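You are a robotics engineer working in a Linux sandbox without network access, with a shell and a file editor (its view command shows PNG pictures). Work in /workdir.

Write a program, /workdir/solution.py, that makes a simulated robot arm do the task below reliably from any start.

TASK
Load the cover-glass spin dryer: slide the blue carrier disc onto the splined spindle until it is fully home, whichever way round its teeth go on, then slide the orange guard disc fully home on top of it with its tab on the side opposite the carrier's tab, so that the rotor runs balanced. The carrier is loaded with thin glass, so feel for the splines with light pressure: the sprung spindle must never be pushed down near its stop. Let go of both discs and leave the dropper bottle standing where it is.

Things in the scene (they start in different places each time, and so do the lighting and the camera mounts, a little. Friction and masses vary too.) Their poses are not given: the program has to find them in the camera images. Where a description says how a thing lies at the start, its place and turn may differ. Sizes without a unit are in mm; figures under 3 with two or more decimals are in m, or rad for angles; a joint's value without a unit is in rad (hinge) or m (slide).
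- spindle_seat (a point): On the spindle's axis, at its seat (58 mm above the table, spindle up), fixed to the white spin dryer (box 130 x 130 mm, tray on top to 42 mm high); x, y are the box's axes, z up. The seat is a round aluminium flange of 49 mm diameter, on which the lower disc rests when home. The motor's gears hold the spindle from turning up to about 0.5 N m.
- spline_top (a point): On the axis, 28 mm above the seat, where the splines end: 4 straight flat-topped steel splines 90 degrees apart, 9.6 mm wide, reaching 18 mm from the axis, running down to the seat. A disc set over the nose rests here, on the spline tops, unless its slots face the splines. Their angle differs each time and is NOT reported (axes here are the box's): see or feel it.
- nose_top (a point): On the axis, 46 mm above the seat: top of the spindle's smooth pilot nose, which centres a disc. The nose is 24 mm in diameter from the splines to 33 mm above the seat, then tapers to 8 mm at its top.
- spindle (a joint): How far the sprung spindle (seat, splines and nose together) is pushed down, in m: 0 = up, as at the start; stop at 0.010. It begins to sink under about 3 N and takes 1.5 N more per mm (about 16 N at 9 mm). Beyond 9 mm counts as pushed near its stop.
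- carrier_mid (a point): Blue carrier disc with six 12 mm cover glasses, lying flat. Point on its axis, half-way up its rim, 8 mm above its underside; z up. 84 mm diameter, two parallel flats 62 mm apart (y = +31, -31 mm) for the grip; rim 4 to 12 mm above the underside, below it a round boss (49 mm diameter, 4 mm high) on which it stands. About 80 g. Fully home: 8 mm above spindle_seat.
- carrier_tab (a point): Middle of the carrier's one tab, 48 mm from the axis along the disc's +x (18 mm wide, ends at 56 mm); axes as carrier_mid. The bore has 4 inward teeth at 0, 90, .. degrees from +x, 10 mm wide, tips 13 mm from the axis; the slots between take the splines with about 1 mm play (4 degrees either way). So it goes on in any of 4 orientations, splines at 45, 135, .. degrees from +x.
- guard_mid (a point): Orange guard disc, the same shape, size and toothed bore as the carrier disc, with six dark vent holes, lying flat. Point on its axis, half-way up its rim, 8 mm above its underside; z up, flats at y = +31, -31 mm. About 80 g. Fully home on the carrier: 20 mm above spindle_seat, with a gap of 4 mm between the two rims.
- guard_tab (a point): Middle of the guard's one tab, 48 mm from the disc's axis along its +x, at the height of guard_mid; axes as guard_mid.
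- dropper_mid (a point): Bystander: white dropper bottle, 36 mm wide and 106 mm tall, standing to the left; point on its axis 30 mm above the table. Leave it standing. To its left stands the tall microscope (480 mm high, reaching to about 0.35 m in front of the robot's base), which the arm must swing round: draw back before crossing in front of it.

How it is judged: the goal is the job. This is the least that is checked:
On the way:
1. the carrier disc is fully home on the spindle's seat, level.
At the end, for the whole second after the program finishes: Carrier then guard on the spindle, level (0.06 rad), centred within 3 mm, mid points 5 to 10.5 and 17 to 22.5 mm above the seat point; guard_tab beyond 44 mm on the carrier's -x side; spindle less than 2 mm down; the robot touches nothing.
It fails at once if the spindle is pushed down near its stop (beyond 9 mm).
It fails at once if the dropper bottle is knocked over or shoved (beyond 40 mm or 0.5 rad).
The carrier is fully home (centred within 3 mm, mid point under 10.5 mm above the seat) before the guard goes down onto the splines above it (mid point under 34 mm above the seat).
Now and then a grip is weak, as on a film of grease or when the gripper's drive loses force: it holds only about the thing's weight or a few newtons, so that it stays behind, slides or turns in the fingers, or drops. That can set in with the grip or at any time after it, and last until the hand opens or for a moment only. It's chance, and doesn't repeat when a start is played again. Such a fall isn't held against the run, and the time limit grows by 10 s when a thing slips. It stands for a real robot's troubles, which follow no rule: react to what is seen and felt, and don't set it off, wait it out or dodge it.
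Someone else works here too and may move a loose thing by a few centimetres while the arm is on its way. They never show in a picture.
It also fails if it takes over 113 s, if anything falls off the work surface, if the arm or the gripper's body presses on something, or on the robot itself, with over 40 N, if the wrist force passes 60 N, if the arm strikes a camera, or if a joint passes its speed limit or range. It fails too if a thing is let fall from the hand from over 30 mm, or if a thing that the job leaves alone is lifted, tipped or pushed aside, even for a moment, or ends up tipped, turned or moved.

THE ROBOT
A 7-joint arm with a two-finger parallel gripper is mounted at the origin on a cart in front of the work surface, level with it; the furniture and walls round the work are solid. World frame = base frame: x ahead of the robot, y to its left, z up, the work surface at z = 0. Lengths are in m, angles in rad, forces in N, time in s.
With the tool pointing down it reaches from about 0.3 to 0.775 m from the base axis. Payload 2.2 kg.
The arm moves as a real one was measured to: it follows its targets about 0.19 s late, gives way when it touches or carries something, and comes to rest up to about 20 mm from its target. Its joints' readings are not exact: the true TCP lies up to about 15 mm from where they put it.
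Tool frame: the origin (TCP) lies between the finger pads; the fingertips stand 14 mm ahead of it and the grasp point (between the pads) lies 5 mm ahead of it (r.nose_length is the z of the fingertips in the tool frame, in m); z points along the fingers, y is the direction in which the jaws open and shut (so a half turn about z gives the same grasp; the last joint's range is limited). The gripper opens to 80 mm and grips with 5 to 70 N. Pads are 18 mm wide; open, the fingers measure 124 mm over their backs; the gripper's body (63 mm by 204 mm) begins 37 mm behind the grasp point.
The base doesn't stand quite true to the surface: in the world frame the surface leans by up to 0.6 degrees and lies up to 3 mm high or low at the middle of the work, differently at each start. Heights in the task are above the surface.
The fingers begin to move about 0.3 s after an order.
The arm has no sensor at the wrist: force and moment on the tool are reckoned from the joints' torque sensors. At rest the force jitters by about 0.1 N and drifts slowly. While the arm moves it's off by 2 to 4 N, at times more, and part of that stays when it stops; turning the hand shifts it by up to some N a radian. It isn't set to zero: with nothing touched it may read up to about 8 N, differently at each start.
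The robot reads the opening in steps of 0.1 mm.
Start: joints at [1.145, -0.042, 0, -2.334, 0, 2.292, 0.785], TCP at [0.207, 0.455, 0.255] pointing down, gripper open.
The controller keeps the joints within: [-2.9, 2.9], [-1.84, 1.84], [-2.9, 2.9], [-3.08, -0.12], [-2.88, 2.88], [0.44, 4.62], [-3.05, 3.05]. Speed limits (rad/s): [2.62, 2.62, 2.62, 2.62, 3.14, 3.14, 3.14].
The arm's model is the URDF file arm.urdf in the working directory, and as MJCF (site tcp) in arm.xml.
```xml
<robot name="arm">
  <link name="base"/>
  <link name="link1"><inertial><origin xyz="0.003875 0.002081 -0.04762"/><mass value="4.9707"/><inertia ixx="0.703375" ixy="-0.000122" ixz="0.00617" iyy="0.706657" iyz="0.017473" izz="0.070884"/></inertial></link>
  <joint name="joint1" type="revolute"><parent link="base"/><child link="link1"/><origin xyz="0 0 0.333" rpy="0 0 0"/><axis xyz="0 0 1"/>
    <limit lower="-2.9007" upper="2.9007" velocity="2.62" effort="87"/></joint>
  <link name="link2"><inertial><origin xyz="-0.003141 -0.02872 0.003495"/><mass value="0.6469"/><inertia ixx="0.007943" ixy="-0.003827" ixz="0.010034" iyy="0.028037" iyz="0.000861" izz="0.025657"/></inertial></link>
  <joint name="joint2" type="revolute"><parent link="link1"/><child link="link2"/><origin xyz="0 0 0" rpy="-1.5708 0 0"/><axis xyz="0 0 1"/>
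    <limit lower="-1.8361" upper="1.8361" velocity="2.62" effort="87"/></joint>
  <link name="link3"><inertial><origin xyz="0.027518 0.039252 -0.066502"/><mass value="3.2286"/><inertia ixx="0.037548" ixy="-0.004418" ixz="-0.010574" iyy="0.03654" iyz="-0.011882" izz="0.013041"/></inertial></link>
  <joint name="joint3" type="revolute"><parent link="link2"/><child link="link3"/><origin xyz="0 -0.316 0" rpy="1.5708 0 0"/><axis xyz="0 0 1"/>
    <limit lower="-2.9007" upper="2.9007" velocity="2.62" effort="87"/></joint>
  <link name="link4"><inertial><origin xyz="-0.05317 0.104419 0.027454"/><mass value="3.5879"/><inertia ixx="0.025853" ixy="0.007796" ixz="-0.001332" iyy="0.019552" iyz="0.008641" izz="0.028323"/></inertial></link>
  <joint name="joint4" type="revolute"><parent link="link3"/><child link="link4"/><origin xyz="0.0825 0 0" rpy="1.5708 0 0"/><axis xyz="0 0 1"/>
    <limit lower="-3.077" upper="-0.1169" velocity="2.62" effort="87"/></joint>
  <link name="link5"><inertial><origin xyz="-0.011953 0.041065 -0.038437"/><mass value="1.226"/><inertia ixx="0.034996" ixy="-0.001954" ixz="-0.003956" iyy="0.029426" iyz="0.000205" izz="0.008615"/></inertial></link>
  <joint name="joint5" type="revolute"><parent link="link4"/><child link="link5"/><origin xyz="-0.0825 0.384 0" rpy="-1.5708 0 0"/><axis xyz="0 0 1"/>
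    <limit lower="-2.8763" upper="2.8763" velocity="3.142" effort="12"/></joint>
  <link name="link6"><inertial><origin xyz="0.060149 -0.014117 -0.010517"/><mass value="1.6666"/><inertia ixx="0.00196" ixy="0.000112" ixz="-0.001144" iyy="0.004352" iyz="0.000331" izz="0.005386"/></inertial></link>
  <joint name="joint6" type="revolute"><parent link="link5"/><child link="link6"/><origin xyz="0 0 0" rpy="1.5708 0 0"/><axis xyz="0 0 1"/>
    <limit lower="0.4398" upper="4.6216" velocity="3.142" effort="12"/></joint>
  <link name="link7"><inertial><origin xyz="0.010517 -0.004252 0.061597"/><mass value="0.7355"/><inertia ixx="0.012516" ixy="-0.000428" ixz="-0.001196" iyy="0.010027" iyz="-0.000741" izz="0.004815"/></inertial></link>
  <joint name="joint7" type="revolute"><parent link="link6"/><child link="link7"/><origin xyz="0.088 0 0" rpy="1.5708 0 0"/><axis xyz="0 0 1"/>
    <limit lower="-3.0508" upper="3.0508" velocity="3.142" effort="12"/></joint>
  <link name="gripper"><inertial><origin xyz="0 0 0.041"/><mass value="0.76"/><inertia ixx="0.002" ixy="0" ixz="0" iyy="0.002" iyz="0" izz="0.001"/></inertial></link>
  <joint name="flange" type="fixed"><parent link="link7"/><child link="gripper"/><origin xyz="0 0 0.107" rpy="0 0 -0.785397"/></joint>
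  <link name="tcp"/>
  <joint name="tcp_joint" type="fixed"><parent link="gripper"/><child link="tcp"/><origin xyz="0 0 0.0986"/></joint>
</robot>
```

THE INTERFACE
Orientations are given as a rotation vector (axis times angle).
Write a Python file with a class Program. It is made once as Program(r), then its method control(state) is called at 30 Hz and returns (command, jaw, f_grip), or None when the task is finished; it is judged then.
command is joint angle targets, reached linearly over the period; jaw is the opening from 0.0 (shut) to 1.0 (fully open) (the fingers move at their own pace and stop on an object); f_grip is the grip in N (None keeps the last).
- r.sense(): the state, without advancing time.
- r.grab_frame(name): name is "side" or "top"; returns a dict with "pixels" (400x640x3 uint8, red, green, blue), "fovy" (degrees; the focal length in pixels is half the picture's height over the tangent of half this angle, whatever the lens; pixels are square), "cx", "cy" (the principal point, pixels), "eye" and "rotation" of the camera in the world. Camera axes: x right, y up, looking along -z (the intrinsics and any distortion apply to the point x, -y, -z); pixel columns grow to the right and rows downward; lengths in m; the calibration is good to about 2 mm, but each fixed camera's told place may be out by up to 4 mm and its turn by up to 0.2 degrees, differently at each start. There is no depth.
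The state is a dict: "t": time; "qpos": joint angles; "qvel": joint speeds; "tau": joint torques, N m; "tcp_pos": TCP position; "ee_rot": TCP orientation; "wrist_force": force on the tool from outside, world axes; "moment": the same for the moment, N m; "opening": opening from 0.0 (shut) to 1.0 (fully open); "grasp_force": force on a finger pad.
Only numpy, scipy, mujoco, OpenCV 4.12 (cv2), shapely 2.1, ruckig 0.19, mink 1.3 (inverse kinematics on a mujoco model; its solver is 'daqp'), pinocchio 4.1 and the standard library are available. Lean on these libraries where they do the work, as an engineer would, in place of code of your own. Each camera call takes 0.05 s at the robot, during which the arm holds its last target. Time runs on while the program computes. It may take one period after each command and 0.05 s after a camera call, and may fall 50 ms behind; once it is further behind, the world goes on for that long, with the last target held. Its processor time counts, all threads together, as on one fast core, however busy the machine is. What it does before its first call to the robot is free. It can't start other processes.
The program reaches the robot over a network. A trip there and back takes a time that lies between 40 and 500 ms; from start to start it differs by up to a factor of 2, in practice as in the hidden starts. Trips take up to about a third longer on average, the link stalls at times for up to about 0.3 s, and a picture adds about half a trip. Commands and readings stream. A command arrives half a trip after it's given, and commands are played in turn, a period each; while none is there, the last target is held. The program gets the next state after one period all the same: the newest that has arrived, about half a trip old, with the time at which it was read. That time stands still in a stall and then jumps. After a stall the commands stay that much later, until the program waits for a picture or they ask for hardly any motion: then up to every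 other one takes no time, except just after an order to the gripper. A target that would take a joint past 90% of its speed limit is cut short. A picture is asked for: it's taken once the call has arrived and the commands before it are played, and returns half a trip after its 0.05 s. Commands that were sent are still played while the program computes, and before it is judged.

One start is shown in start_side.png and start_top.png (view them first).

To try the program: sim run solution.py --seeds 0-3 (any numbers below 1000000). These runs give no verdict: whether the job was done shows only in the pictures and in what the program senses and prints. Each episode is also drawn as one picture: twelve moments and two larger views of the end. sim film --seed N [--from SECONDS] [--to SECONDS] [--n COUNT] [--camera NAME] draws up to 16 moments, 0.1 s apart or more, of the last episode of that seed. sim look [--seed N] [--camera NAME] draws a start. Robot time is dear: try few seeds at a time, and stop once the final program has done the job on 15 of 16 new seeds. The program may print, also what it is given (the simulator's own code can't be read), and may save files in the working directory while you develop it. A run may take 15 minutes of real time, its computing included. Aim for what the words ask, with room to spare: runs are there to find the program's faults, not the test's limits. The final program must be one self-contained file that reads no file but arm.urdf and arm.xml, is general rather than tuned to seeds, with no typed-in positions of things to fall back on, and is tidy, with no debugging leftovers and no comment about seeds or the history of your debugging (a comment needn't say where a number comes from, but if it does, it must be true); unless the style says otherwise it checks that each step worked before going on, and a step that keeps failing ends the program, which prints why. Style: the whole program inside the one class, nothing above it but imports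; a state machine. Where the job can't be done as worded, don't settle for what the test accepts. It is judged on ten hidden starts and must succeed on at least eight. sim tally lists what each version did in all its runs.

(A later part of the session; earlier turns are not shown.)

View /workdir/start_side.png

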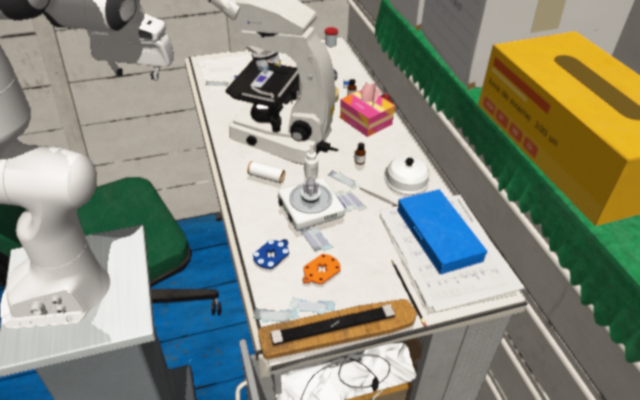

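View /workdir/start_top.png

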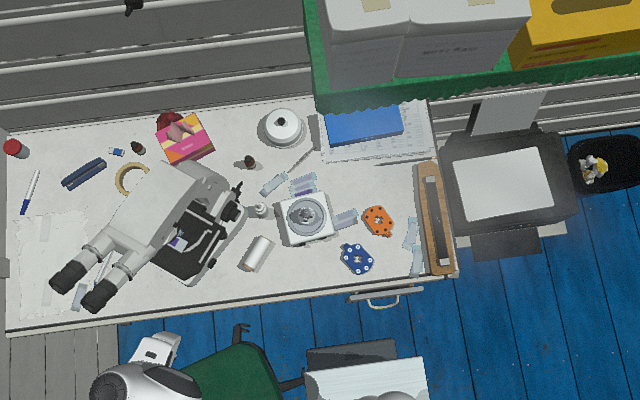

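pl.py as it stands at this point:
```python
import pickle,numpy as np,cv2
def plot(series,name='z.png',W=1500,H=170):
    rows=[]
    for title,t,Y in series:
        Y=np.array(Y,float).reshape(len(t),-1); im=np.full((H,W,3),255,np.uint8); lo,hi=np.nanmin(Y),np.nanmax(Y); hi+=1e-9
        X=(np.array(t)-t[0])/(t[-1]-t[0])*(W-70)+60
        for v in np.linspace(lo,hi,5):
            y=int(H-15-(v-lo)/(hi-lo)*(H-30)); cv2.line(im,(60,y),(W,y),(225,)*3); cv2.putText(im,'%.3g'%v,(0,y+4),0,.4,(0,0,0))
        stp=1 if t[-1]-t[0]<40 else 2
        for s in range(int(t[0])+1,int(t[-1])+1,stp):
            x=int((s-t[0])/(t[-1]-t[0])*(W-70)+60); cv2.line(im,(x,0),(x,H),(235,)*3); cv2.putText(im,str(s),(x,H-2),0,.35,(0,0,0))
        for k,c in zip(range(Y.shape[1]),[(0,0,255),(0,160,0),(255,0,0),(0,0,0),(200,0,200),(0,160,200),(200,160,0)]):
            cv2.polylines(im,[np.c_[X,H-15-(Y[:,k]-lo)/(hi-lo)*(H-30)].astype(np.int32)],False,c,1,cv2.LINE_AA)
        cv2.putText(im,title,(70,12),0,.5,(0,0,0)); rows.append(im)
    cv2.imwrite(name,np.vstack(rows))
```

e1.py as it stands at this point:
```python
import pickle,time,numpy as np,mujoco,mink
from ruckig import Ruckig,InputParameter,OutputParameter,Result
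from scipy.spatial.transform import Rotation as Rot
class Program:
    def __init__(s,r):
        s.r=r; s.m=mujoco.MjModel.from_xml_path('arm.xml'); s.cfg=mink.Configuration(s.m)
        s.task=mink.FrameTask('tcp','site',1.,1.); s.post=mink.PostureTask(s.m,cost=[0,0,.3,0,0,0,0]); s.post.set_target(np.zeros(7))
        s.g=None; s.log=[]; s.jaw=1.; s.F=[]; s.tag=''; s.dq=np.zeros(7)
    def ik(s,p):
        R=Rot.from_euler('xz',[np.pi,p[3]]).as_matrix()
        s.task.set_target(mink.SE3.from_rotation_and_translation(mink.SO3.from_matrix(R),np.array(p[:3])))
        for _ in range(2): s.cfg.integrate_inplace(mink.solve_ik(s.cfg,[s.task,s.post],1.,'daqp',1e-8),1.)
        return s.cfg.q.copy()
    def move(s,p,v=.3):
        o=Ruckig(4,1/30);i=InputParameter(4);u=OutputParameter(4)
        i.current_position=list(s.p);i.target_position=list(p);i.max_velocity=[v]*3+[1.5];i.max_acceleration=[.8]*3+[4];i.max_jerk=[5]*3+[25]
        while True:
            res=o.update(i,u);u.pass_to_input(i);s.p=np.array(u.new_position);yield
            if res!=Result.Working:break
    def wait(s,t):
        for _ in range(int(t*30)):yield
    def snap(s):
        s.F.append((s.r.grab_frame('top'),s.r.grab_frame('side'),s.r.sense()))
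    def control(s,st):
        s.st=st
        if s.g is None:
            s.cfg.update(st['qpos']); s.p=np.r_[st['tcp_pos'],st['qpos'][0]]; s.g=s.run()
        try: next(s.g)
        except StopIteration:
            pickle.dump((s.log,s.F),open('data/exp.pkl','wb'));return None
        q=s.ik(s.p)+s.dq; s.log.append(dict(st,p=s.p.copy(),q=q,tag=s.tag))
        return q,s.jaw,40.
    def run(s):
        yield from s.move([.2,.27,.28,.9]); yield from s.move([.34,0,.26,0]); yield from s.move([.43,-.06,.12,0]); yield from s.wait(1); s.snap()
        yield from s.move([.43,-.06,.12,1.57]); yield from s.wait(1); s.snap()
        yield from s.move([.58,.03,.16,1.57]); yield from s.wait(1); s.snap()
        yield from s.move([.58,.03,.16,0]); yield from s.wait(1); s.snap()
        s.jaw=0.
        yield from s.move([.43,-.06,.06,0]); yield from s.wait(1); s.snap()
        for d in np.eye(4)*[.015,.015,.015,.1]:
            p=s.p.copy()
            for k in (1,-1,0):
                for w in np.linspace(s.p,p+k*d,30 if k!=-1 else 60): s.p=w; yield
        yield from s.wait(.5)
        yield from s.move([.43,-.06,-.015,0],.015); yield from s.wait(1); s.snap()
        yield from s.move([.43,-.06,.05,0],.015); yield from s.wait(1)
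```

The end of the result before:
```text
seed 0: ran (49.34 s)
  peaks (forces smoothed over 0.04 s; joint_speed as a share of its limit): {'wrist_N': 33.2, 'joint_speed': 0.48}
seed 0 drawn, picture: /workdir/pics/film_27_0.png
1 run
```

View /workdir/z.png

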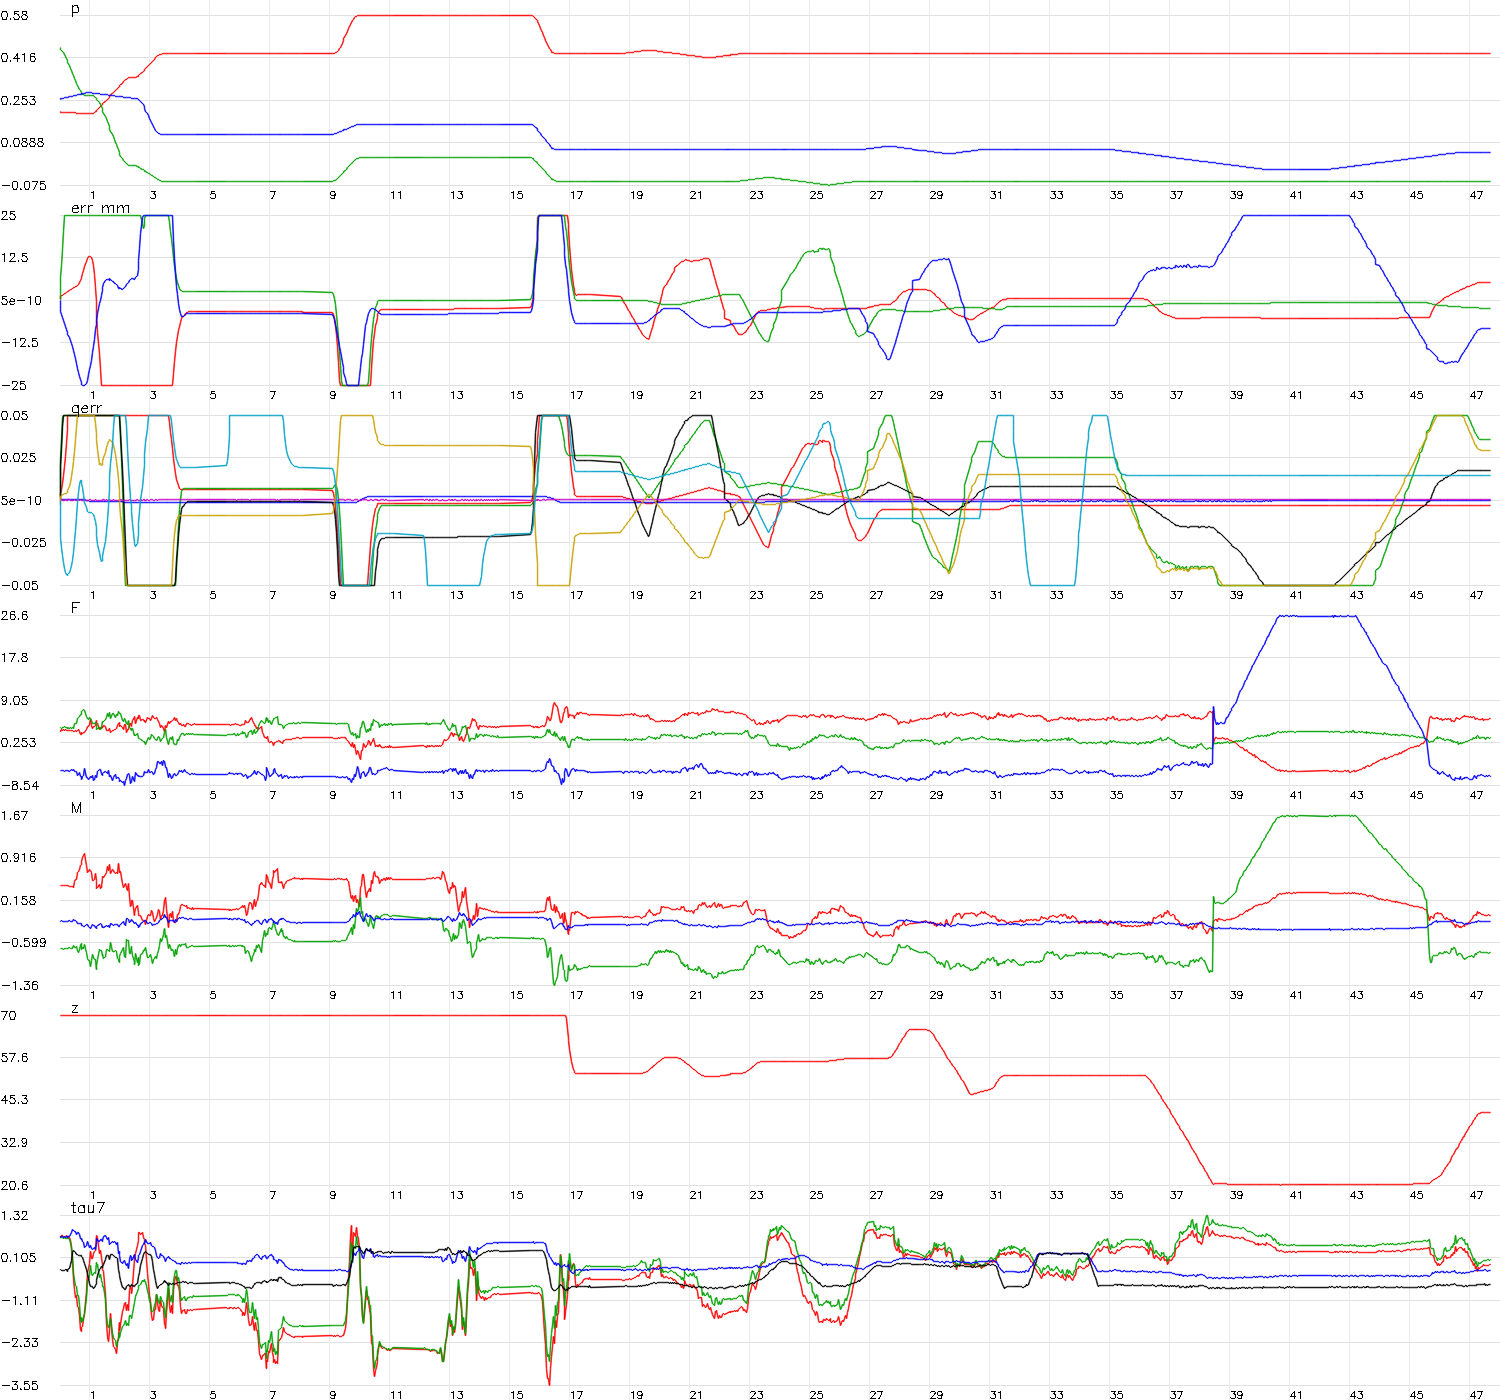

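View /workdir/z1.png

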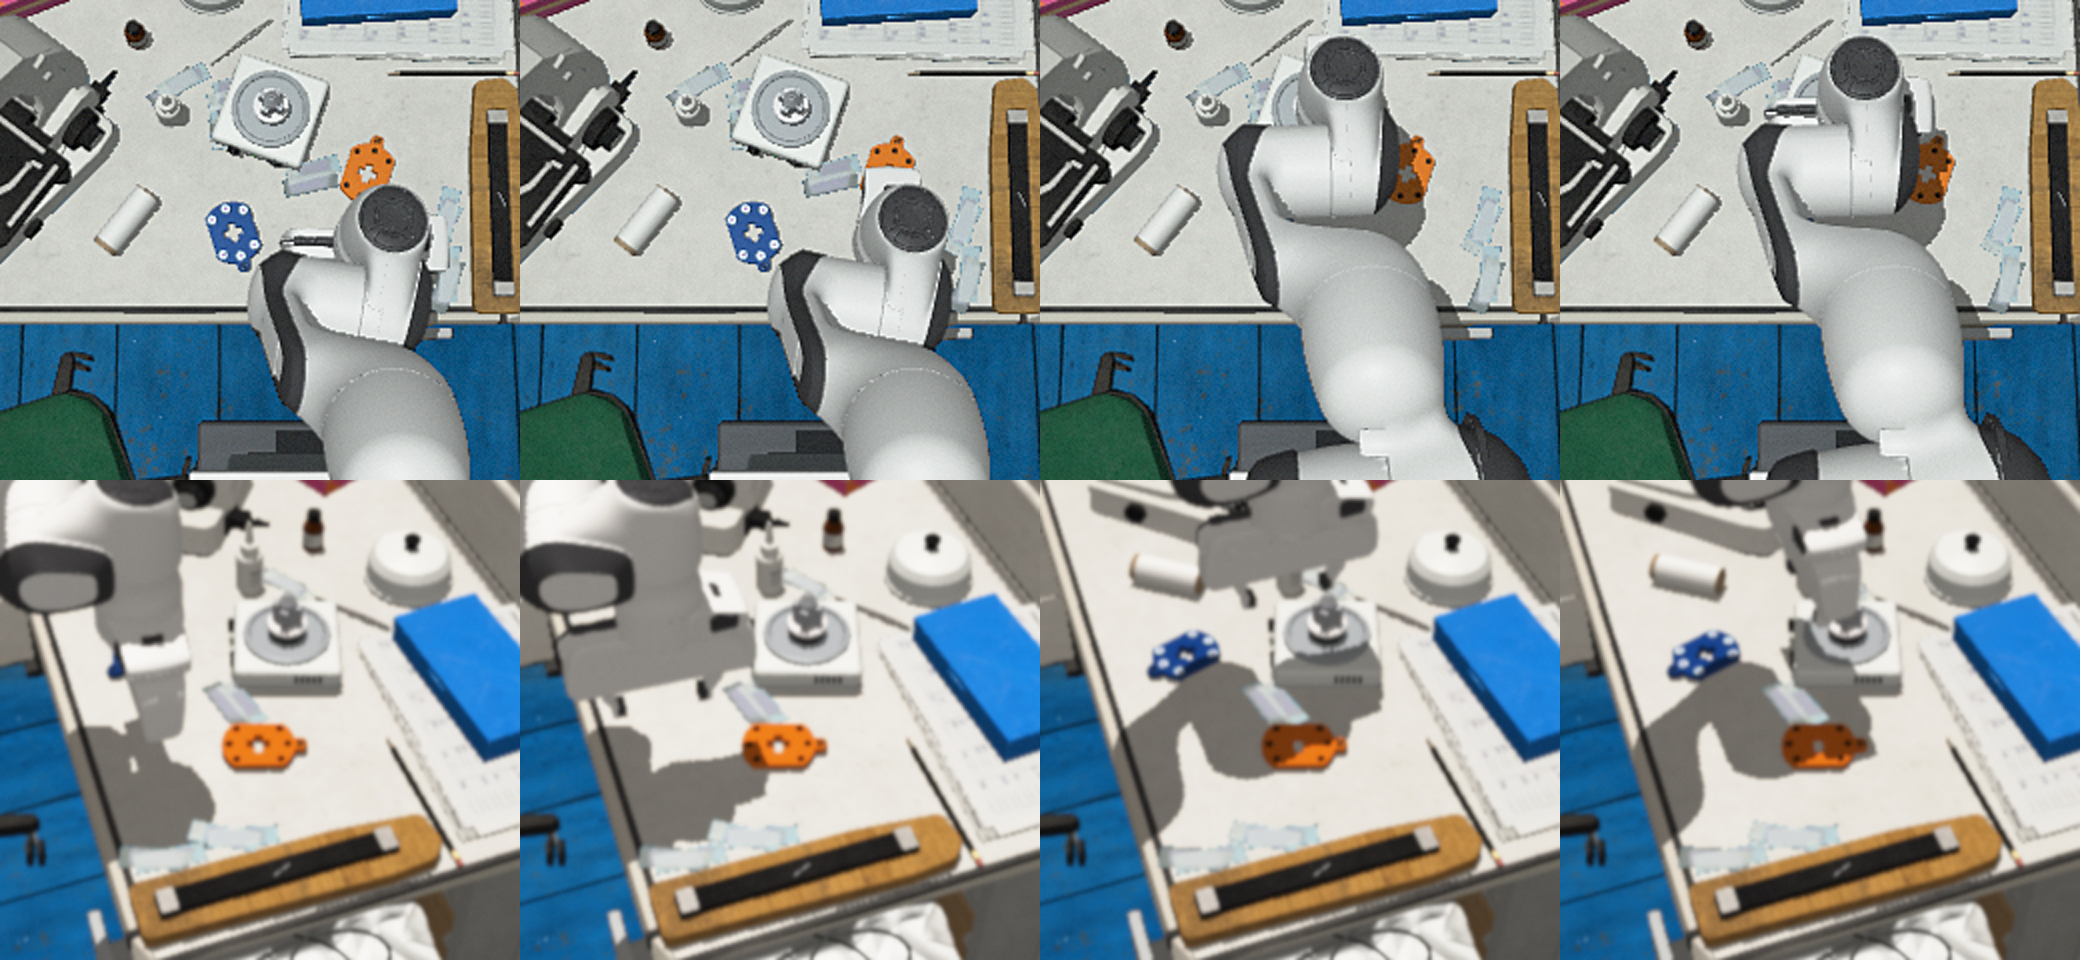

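```bash
cd /workdir; cp data/exp.pkl data/e1.pkl; cat > idn.py <<'E'
from pl import *
import mujoco
np.set_printoptions(precision=3,suppress=True,linewidth=160)
L,F=pickle.load(open('data/e1.pkl','rb'));g=lambda k:np.array([l[k] for l in L]);t=g('t')
m=mujoco.MjModel.from_xml_path('arm.xml');d=mujoco.MjData(m)
q=g('qpos');qc=g('q');v=g('qvel');tau=g('tau');J=[];G=[]
for x in q:
    d.qpos[:]=x;mujoco.mj_forward(m,d);j=np.zeros((6,7));mujoco.mj_jacSite(m,d,j[:3],j[3:],0);J.append(j);G.append(d.qfrc_bias.copy())
J=np.array(J);G=np.array(G);T=tau-G
print(np.round(np.diff(t)[:60]*120))
i0=np.searchsorted(t,17.5)
for lag in range(4,14):
    A=[];b=[]
    for i in range(i0,len(t)):
        e=qc[i-lag]-q[i];j=J[i]
        A.append(np.c_[np.diag(e),j[:3].T@j[:3]@e,j[3:].T@j[3:]@e,-np.diag(v[i]),-j[:3].T@j[:3]@v[i],-j[3:].T@j[3:]@v[i],np.eye(7)]);b.append(T[i])
    A=np.vstack(A);b=np.hstack(b);x=np.linalg.lstsq(A,b,rcond=None)[0];print(lag,(A@x-b).reshape(-1,7).std(0),x[:18])
W=np.c_[g('wrist_force')]
plot([('T%d, v'%(k+1),t,np.c_[T[:,k].clip(-5,5),(v[:,k]*20).clip(-2,2)]) for k in range(7)])
E
python idn.py
```

View /workdir/z.png

```text
[0. 0. 0. 0. 1. 4. 7. 3. 4. 4. 3. 4. 2. 5. 4. 4. 5. 5. 4. 3. 4. 6. 4. 4. 4. 1. 1. 6. 4. 4. 7. 4. 5. 4. 3. 3. 4. 3. 4. 6. 3. 2. 4. 8. 1. 4. 4. 3. 4. 7. 5. 4. 4.
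 4. 0. 4. 7. 4. 5. 3.]
4 [0.487 1.066 0.373 0.56  0.105 0.216 0.208] [  20.081   73.262 -777.494  -24.851 6064.019    9.347    5.946   56.685    3.578  -11.74    38.777   27.265  -43.876   -3.241   -6.656    0.619  -36.476
   -0.566]
5 [0.481 0.998 0.37  0.556 0.103 0.215 0.201] [  23.532   73.255 -771.392  -24.638 6048.036    9.547    6.963   63.316    3.571   -9.235   37.533   26.917  -43.196   -3.349   -6.553    1.168  -35.257
   -0.593]
6 [0.474 0.931 0.366 0.552 0.103 0.213 0.193] [  27.58    73.091 -764.504  -24.321 6043.664    9.759    8.133   70.952    3.523   -6.412   36.074   26.465  -42.373   -3.415   -6.448    1.775  -33.746
   -0.652]
7 [0.466 0.865 0.362 0.548 0.102 0.212 0.183] [  32.289   72.753 -756.706  -23.892 6053.865    9.986    9.46    79.739    3.426   -3.267   34.392   25.954  -41.407   -3.48    -6.34     2.431  -31.921
   -0.744]
8 [0.457 0.802 0.358 0.544 0.102 0.212 0.172] [  37.72    72.227 -747.902  -23.344 6078.82    10.231   10.938   89.793    3.279    0.187   32.482   25.34   -40.3     -3.521   -6.228    3.118  -29.807
   -0.868]
9 [0.445 0.741 0.354 0.539 0.103 0.211 0.16 ] [  43.899   71.499 -737.981  -22.667 6119.302   10.495   12.549  101.247    3.082    3.909   30.345   24.585  -39.056   -3.549   -6.111    3.81   -27.445
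   -1.021]
10 [0.432 0.685 0.349 0.535 0.105 0.211 0.146] [  50.806   70.567 -726.886  -21.863 6172.546   10.778   14.258  114.122    2.838    7.812   27.991   23.758  -37.69    -3.582   -5.991    4.474  -24.948
   -1.195]
11 [0.417 0.633 0.344 0.53  0.107 0.212 0.13 ] [  58.284   69.432 -714.602  -20.935 6234.656   11.079   15.998  128.38     2.558   11.726   25.439   22.906  -36.224   -3.602   -5.868    5.056  -22.468
   -1.382]
12 [0.401 0.588 0.338 0.525 0.109 0.212 0.113] [  66.095   68.131 -701.33   -19.91  6298.295   11.389   17.665  143.684    2.267   15.431   22.73    22.106  -34.705   -3.602   -5.751    5.495  -20.275
   -1.563]
13 [0.384 0.551 0.333 0.52  0.112 0.213 0.096] [  73.848   66.71  -687.343  -18.826 6356.35    11.697   19.163  159.599    1.987   18.628   19.904   21.514  -33.192   -3.62    -5.649    5.74   -18.615
   -1.727]
```

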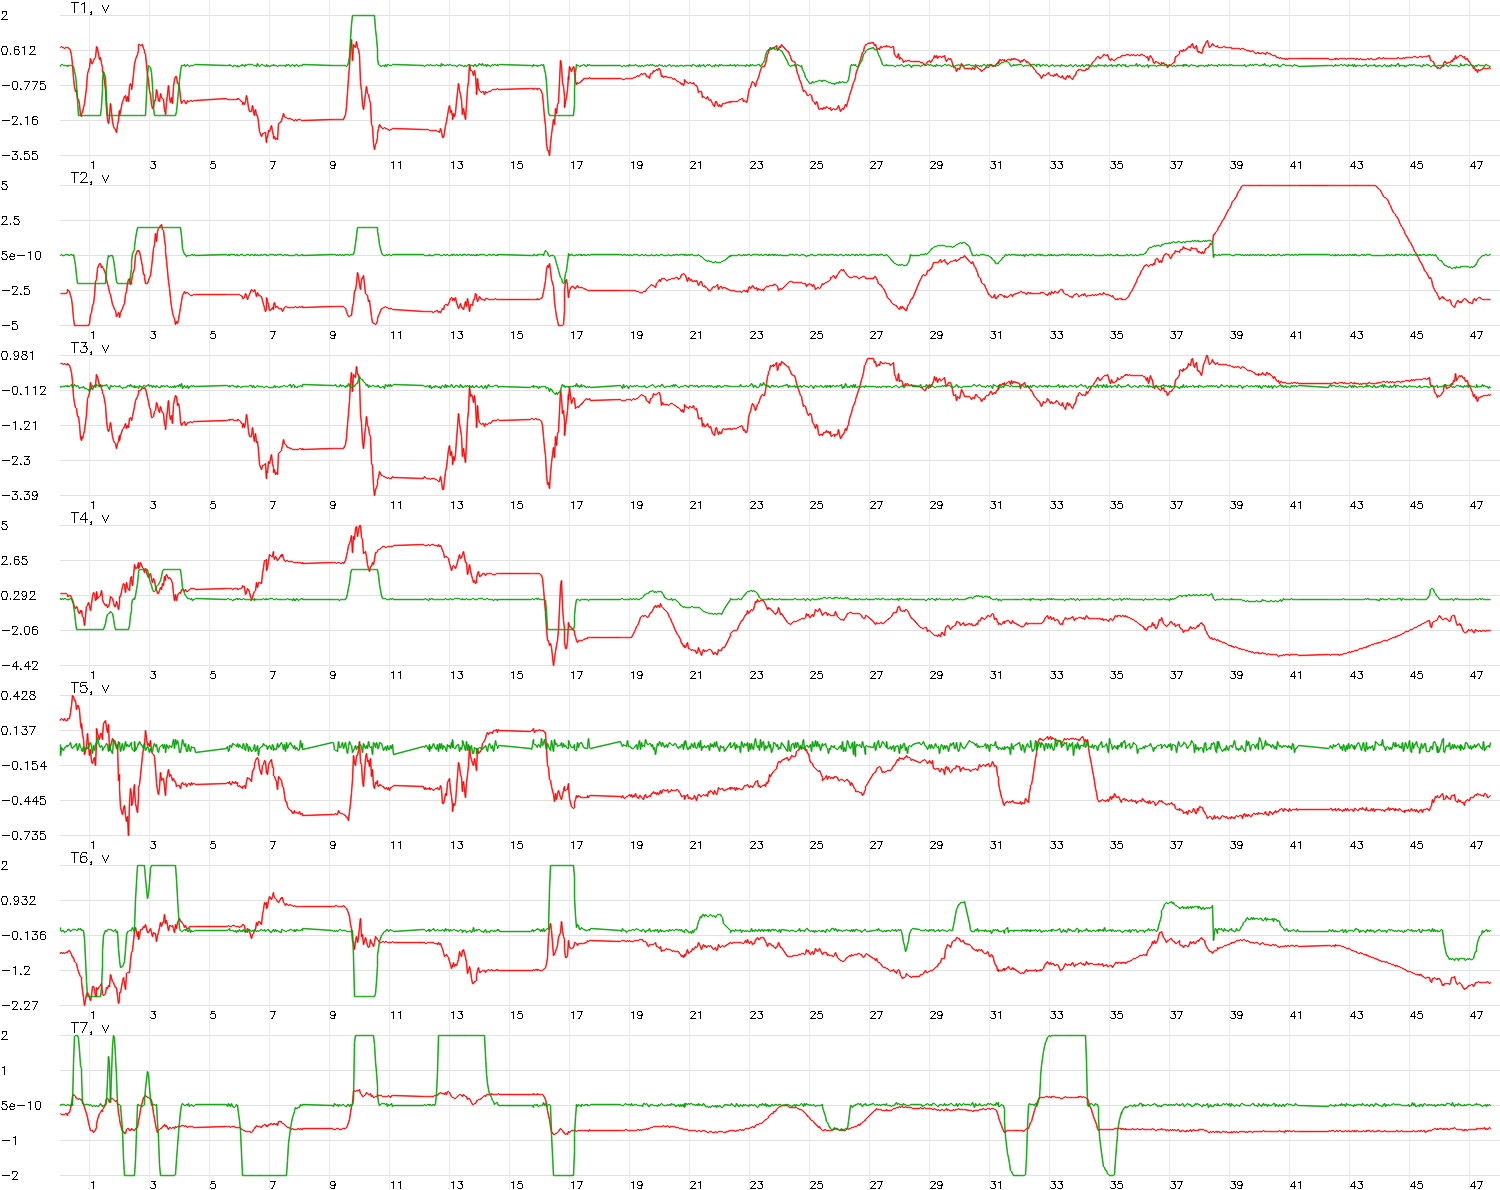

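```bash
cd /workdir; cat > idn.py <<'E'
from pl import *
import mujoco
np.set_printoptions(precision=3,suppress=True,linewidth=160)
L,F=pickle.load(open('data/e1.pkl','rb'));g=lambda k:np.array([l[k] for l in L]);t=g('t')
m=mujoco.MjModel.from_xml_path('arm.xml');d=mujoco.MjData(m)
q=g('qpos');qc=g('q');v=g('qvel');tau=g('tau');J=[];G=[];JF=[];J7=[]
for x in q:
    d.qpos[:]=x;mujoco.mj_forward(m,d);j=np.zeros((6,7));mujoco.mj_jacSite(m,d,j[:3],j[3:],0);J.append(j);G.append(d.qfrc_bias.copy())
    j=np.zeros((6,7));mujoco.mj_jacBody(m,d,j[:3],j[3:],m.body('gripper').id);JF.append(j)
    j=np.zeros((6,7));mujoco.mj_jacBody(m,d,j[:3],j[3:],m.body('link7').id);J7.append(j)
J=np.array(J);JF=np.array(JF);J7=np.array(J7);G=np.array(G);W=np.c_[g('wrist_force'),g('moment')]
for n,jj in (('tcp',J),('fl',JF),('l7',J7)):
    T=tau-G+np.einsum('nij,ni->nj',jj,W); print(n,np.diff(T[400:900],axis=0).std(0))
T=tau-G+np.einsum('nij,ni->nj',J7,W)
I=np.where((t>19)&(t<38))[0]
for n,jj in (('tcp',J),('fl',JF)):
  for lag in range(8,18):
    A=[];b=[]
    for i in I:
        e=qc[i-lag]-q[i];j=jj[i];e[[2,4]]=0;vv=v[i].copy();vv[[2,4]]=0
        A.append(np.c_[np.diag(e),j[:3].T@j[:3]@e,j[3:].T@j[3:]@e,-np.diag(vv),-j[:3].T@j[:3]@vv,-j[3:].T@j[3:]@vv,np.eye(7)]);b.append(T[i])
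    A=np.vstack(A);b=np.hstack(b);x=np.linalg.lstsq(A,b,rcond=None)[0];print(n,lag,(A@x-b).reshape(-1,7).std(0),x[:18].round(1))
plot([('T%d, v'%(k+1),t,np.c_[T[:,k].clip(-5,5),(v[:,k]*20).clip(-2,2)]) for k in range(7)])
E
python idn.py
```

View /workdir/z.png

```text
tcp [0.082 0.109 0.083 0.111 0.02  0.049 0.029]
fl [0.082 0.103 0.079 0.1   0.022 0.036 0.029]
l7 [0.082 0.1   0.075 0.091 0.025 0.033 0.029]
tcp 8 [0.237 0.347 0.171 0.227 0.112 0.155 0.185] [ 22.6  26.1   0.   15.1  -0.   20.5   8.5 128.5   3.6   0.8  -2.1  -0.   -7.6  -0.   -0.5   1.9   4.2  -0.7]
tcp 9 [0.224 0.328 0.162 0.215 0.109 0.141 0.172] [ 26.5  29.1  -0.   18.4  -0.   21.3   9.6 136.2   4.    3.4   0.5   0.   -4.8  -0.    0.1   2.4   3.   -0.5]
tcp 10 [0.209 0.308 0.153 0.202 0.104 0.127 0.157] [ 30.9  32.2   0.   21.4  -0.   22.   10.7 144.8   4.4   6.1   3.    0.   -2.4  -0.    0.7   2.8   1.8  -0.4]
tcp 11 [0.192 0.287 0.144 0.188 0.099 0.113 0.14 ] [ 35.4  35.2   0.   23.8  -0.   22.7  11.8 154.7   5.    8.6   5.2   0.   -0.7  -0.    1.2   3.2   0.9  -0.2]
tcp 12 [0.173 0.267 0.134 0.176 0.093 0.1   0.121] [ 40.1  37.9   0.   25.3   0.   23.1  12.8 165.7   5.7  10.8   7.    0.   -0.1   0.    1.5   3.4   0.2  -0.1]
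tcp 13 [0.153 0.247 0.124 0.168 0.086 0.087 0.1  ] [ 44.5  40.2   0.   25.6   0.   23.4  13.6 177.8   6.5  12.5   8.   -0.   -0.6   0.    1.7   3.5  -0.1   0.1]
tcp 14 [0.132 0.231 0.115 0.164 0.078 0.077 0.078] [ 48.3  41.9  -0.   24.8  -0.   23.5  14.1 190.6   7.3  13.5   8.4   0.   -2.2   0.    1.8   3.4  -0.1   0.2]
tcp 15 [0.113 0.221 0.106 0.165 0.07  0.069 0.057] [ 51.3  42.8  -0.   23.1  -0.   23.5  14.3 203.9   8.1  13.7   7.9   0.   -4.6  -0.    1.8   3.1  -0.    0.3]
tcp 16 [0.1   0.218 0.1   0.171 0.064 0.066 0.042] [ 52.9  43.    0.   20.7   0.   23.4  14.3 216.9   8.9  12.9   6.6   0.   -7.5  -0.    1.7   2.6  -0.1   0.4]
tcp 17 [0.099 0.222 0.097 0.18  0.06  0.067 0.039] [ 52.9  42.3   0.   17.9  -0.   23.2  13.9 228.9   9.5  11.1   4.5   0.  -10.5   0.    1.4   2.   -0.6   0.3]
fl 8 [0.239 0.341 0.168 0.219 0.11  0.168 0.185] [ 16.5  21.7   0.   18.2   0.   20.8   7.9 160.2   4.3  -1.   -3.3   0.   -5.9  -0.   -1.2   1.6  12.4  -0.4]
fl 9 [0.226 0.323 0.159 0.205 0.106 0.154 0.172] [ 19.7  24.1  -0.   21.4  -0.   21.7   8.9 172.4   4.8   1.4  -0.9  -0.   -3.1   0.   -0.5   2.1  12.4  -0.2]
fl 10 [0.211 0.303 0.148 0.188 0.102 0.14  0.157] [ 23.1  26.5  -0.   24.4   0.   22.5   9.9 186.3   5.4   3.8   1.3   0.   -0.9   0.    0.    2.5  12.5  -0. ]
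fl 11 [0.194 0.282 0.138 0.171 0.095 0.125 0.14 ] [ 26.7  28.7  -0.   26.7   0.   23.1  10.8 201.7   6.2   6.1   3.2  -0.    0.5  -0.    0.5   2.8  12.8   0.2]
fl 12 [0.175 0.261 0.126 0.156 0.088 0.11  0.12 ] [ 30.4  30.7   0.   27.9  -0.   23.6  11.6 218.5   7.1   8.1   4.6   0.    0.9   0.    0.8   3.   13.3   0.4]
fl 13 [0.155 0.242 0.115 0.144 0.079 0.096 0.099] [ 34.   32.2   0.   28.   -0.   23.9  12.2 236.3   8.2   9.7   5.5  -0.   -0.    0.    1.    3.   13.9   0.7]
fl 14 [0.134 0.227 0.104 0.139 0.069 0.084 0.077] [ 37.2  33.2  -0.   26.8  -0.   24.   12.5 254.7   9.3  10.7   5.6  -0.   -1.9   0.    1.1   2.9  14.5   0.9]
fl 15 [0.114 0.216 0.093 0.14  0.059 0.074 0.055] [ 39.7  33.5  -0.   24.7  -0.   24.   12.5 273.   10.5  11.    5.1   0.   -4.7  -0.    1.    2.5  14.7   1.1]
fl 16 [0.1   0.213 0.085 0.147 0.051 0.067 0.039] [ 41.1  33.2  -0.   21.9  -0.   24.   12.1 290.1  11.6  10.4   3.9  -0.   -7.8   0.    0.8   2.   14.3   1.2]
fl 17 [0.096 0.218 0.082 0.158 0.046 0.065 0.037] [ 41.1  32.2   0.   18.9   0.   23.9  11.5 304.8  12.5   8.9   2.   -0.  -11.1   0.    0.6   1.4  12.8   1.1]
```

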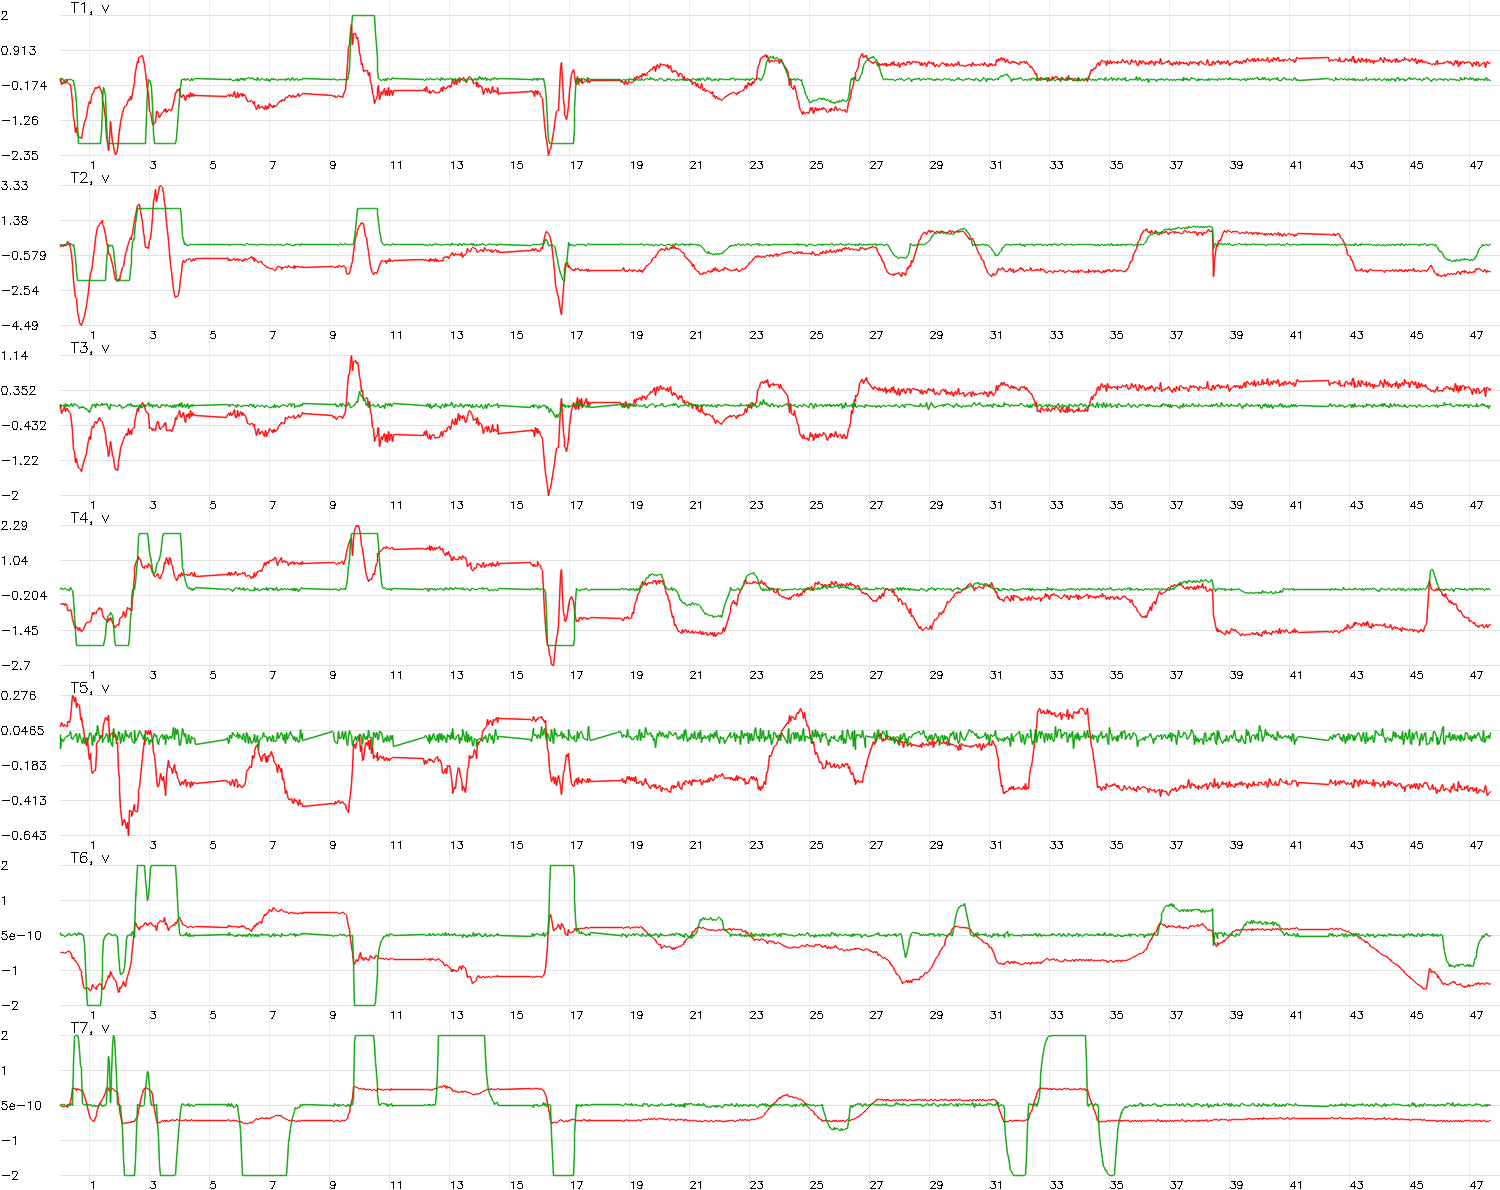

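```bash
cd /workdir; sed "s#open('data/exp.pkl','wb')#open('data/e2_%d.pkl'%(s.F[0][0]['eye'][0]*1e5),'wb')#; s#(s.r.grab_frame('top'),s.r.grab_frame('side'),s.r.sense())#(s.r.grab_frame('side'),s.r.sense(),s.log[-1]['q'])#" base.txt > e2.py; cat >> e2.py <<'E'
    def run(s):
        yield from s.move([.2,.27,.28,.9]); yield from s.move([.34,0,.26,0])
        for P in ([.42,-.15,.15,1.35],[.42,.12,.15,1.4],[.62,.05,.16,1.2],[.58,-.15,.15,-1.9]):
            yield from s.move(P)
            for k in (1,-1):
                d=k*np.array([.09,-.09,-.09,.09,.09,.09,.09])*(1 if k>0 else [1,.7,1,.7,1,1,1])
                for w in np.r_[np.linspace(0,1,10),np.ones(6),np.linspace(1,0,18)]: s.dq=w*d; yield
                yield from s.wait(.8); s.snap()
E
sim run e2.py --seeds 0,3,5; cat > idn.py <<'E'
from pl import *
import mujoco,glob
from scipy.spatial.transform import Rotation as R
np.set_printoptions(precision=2,suppress=True,linewidth=160)
m=mujoco.MjModel.from_xml_path('arm.xml');d=mujoco.MjData(m)
def K(x):
    d.qpos[:]=x;mujoco.mj_forward(m,d);j=np.zeros((6,7));mujoco.mj_jacBody(m,d,j[:3],j[3:],m.body('gripper').id)
    return np.diag([40,30,50,25,35,25,10])+j.T@np.diag([400]*3+[15]*3)@j
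def proj(f,P):
    p=(P-f['eye'])@R.from_rotvec(f['rotation']).as_matrix();F=200/np.tan(np.radians(f['fovy'])/2)
    return np.stack([f['cx']+F*p[...,0]/-p[...,2],f['cy']+F*p[...,1]/p[...,2]],-1)
rows=[]
for n in sorted(glob.glob('data/e2_*')):
    L,F=pickle.load(open(n,'rb'));print(n)
    T=np.array([K(s['qpos'])@(q-s['qpos']) for f,s,q in F])
    for i in range(4): print(np.abs(T[2*i]-T[2*i+1])/2,(T[2*i]+T[2*i+1])/2)
    ims=[]
    for f,s,q in F:
        Rm=R.from_rotvec(s['ee_rot']).as_matrix();u=proj(f,s['tcp_pos']+np.array([[0,.044,.005],[0,-.044,.005]])@Rm.T);c=u.mean(0).astype(int)
        im=cv2.resize(f['pixels'][c[1]-20:c[1]+20,c[0]-40:c[0]+40,::-1],None,fx=6,fy=6,interpolation=2)
        for x in u: cv2.circle(im,tuple(((x-c+[40.5,20.5])*6).astype(int)),3,(0,0,255),-1)
        ims.append(im)
    rows+= [np.hstack(ims[::2]),np.hstack(ims[1::2])]
cv2.imwrite('z.png',np.vstack(rows))
E
python idn.py
```

View /workdir/z.png

```text
seed 0: ran (30.25 s)
  peaks (forces smoothed over 0.04 s; joint_speed as a share of its limit): {'wrist_N': 14.22, 'joint_speed': 0.57}
seed 3: ran (29.53 s)
  peaks (forces smoothed over 0.04 s; joint_speed as a share of its limit): {'wrist_N': 16.27, 'joint_speed': 0.57}; upsets: ['carrier was moved 25 mm at 7.0 s']
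seed 5: ran (30.75 s)
  peaks (forces smoothed over 0.04 s; joint_speed as a share of its limit): {'wrist_N': 2.77, 'joint_speed': 0.57}
seed 0 drawn, picture: /workdir/pics/film_30_0.png
seed 3 drawn, picture: /workdir/pics/film_30_3.png
seed 5 drawn, picture: /workdir/pics/film_30_5.png
3 run
data/e2_25008.pkl
[0.75 0.43 0.7  0.34 0.72 0.81 0.46] [ 0.   -1.34 -0.08  0.58  0.02  0.19  0.05]
[0.75 0.43 0.7  0.31 0.71 0.81 0.46] [-0.11 -1.13 -0.18  0.47  0.07  0.11  0.05]
[0.69 0.18 0.66 0.07 0.71 0.75 0.46] [-0.06 -2.04 -0.19  0.71  0.04  0.05  0.05]
[0.7  0.13 0.66 0.13 0.72 0.8  0.45] [ 0.04 -2.22  0.02  0.99  0.25  0.4   0.03]
data/e2_26038.pkl
[0.75 0.38 0.7  0.3  0.72 0.82 0.46] [-0.   -1.31 -0.08  0.55  0.02  0.2   0.05]
[0.75 0.43 0.7  0.34 0.71 0.82 0.46] [-0.11 -1.15 -0.18  0.48  0.07  0.1   0.05]
[0.69 0.14 0.66 0.12 0.71 0.77 0.46] [-0.05 -2.09 -0.19  0.76  0.04  0.06  0.05]
[0.7  0.2  0.66 0.1  0.72 0.8  0.45] [ 0.03 -2.25  0.02  1.01  0.25  0.4   0.03]
data/e2_28998.pkl
[0.75 0.36 0.7  0.28 0.72 0.82 0.46] [-0.   -1.33 -0.08  0.57  0.02  0.2   0.05]
[0.75 0.4  0.7  0.32 0.71 0.83 0.46] [-0.11 -1.14 -0.18  0.45  0.07  0.09  0.05]
[0.69 0.13 0.65 0.17 0.71 0.8  0.46] [-0.05 -2.01 -0.19  0.78  0.04  0.11  0.05]
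[0.7  0.14 0.66 0.13 0.72 0.8  0.45] [ 0.04 -2.21  0.02  0.98  0.25  0.4   0.03]
```

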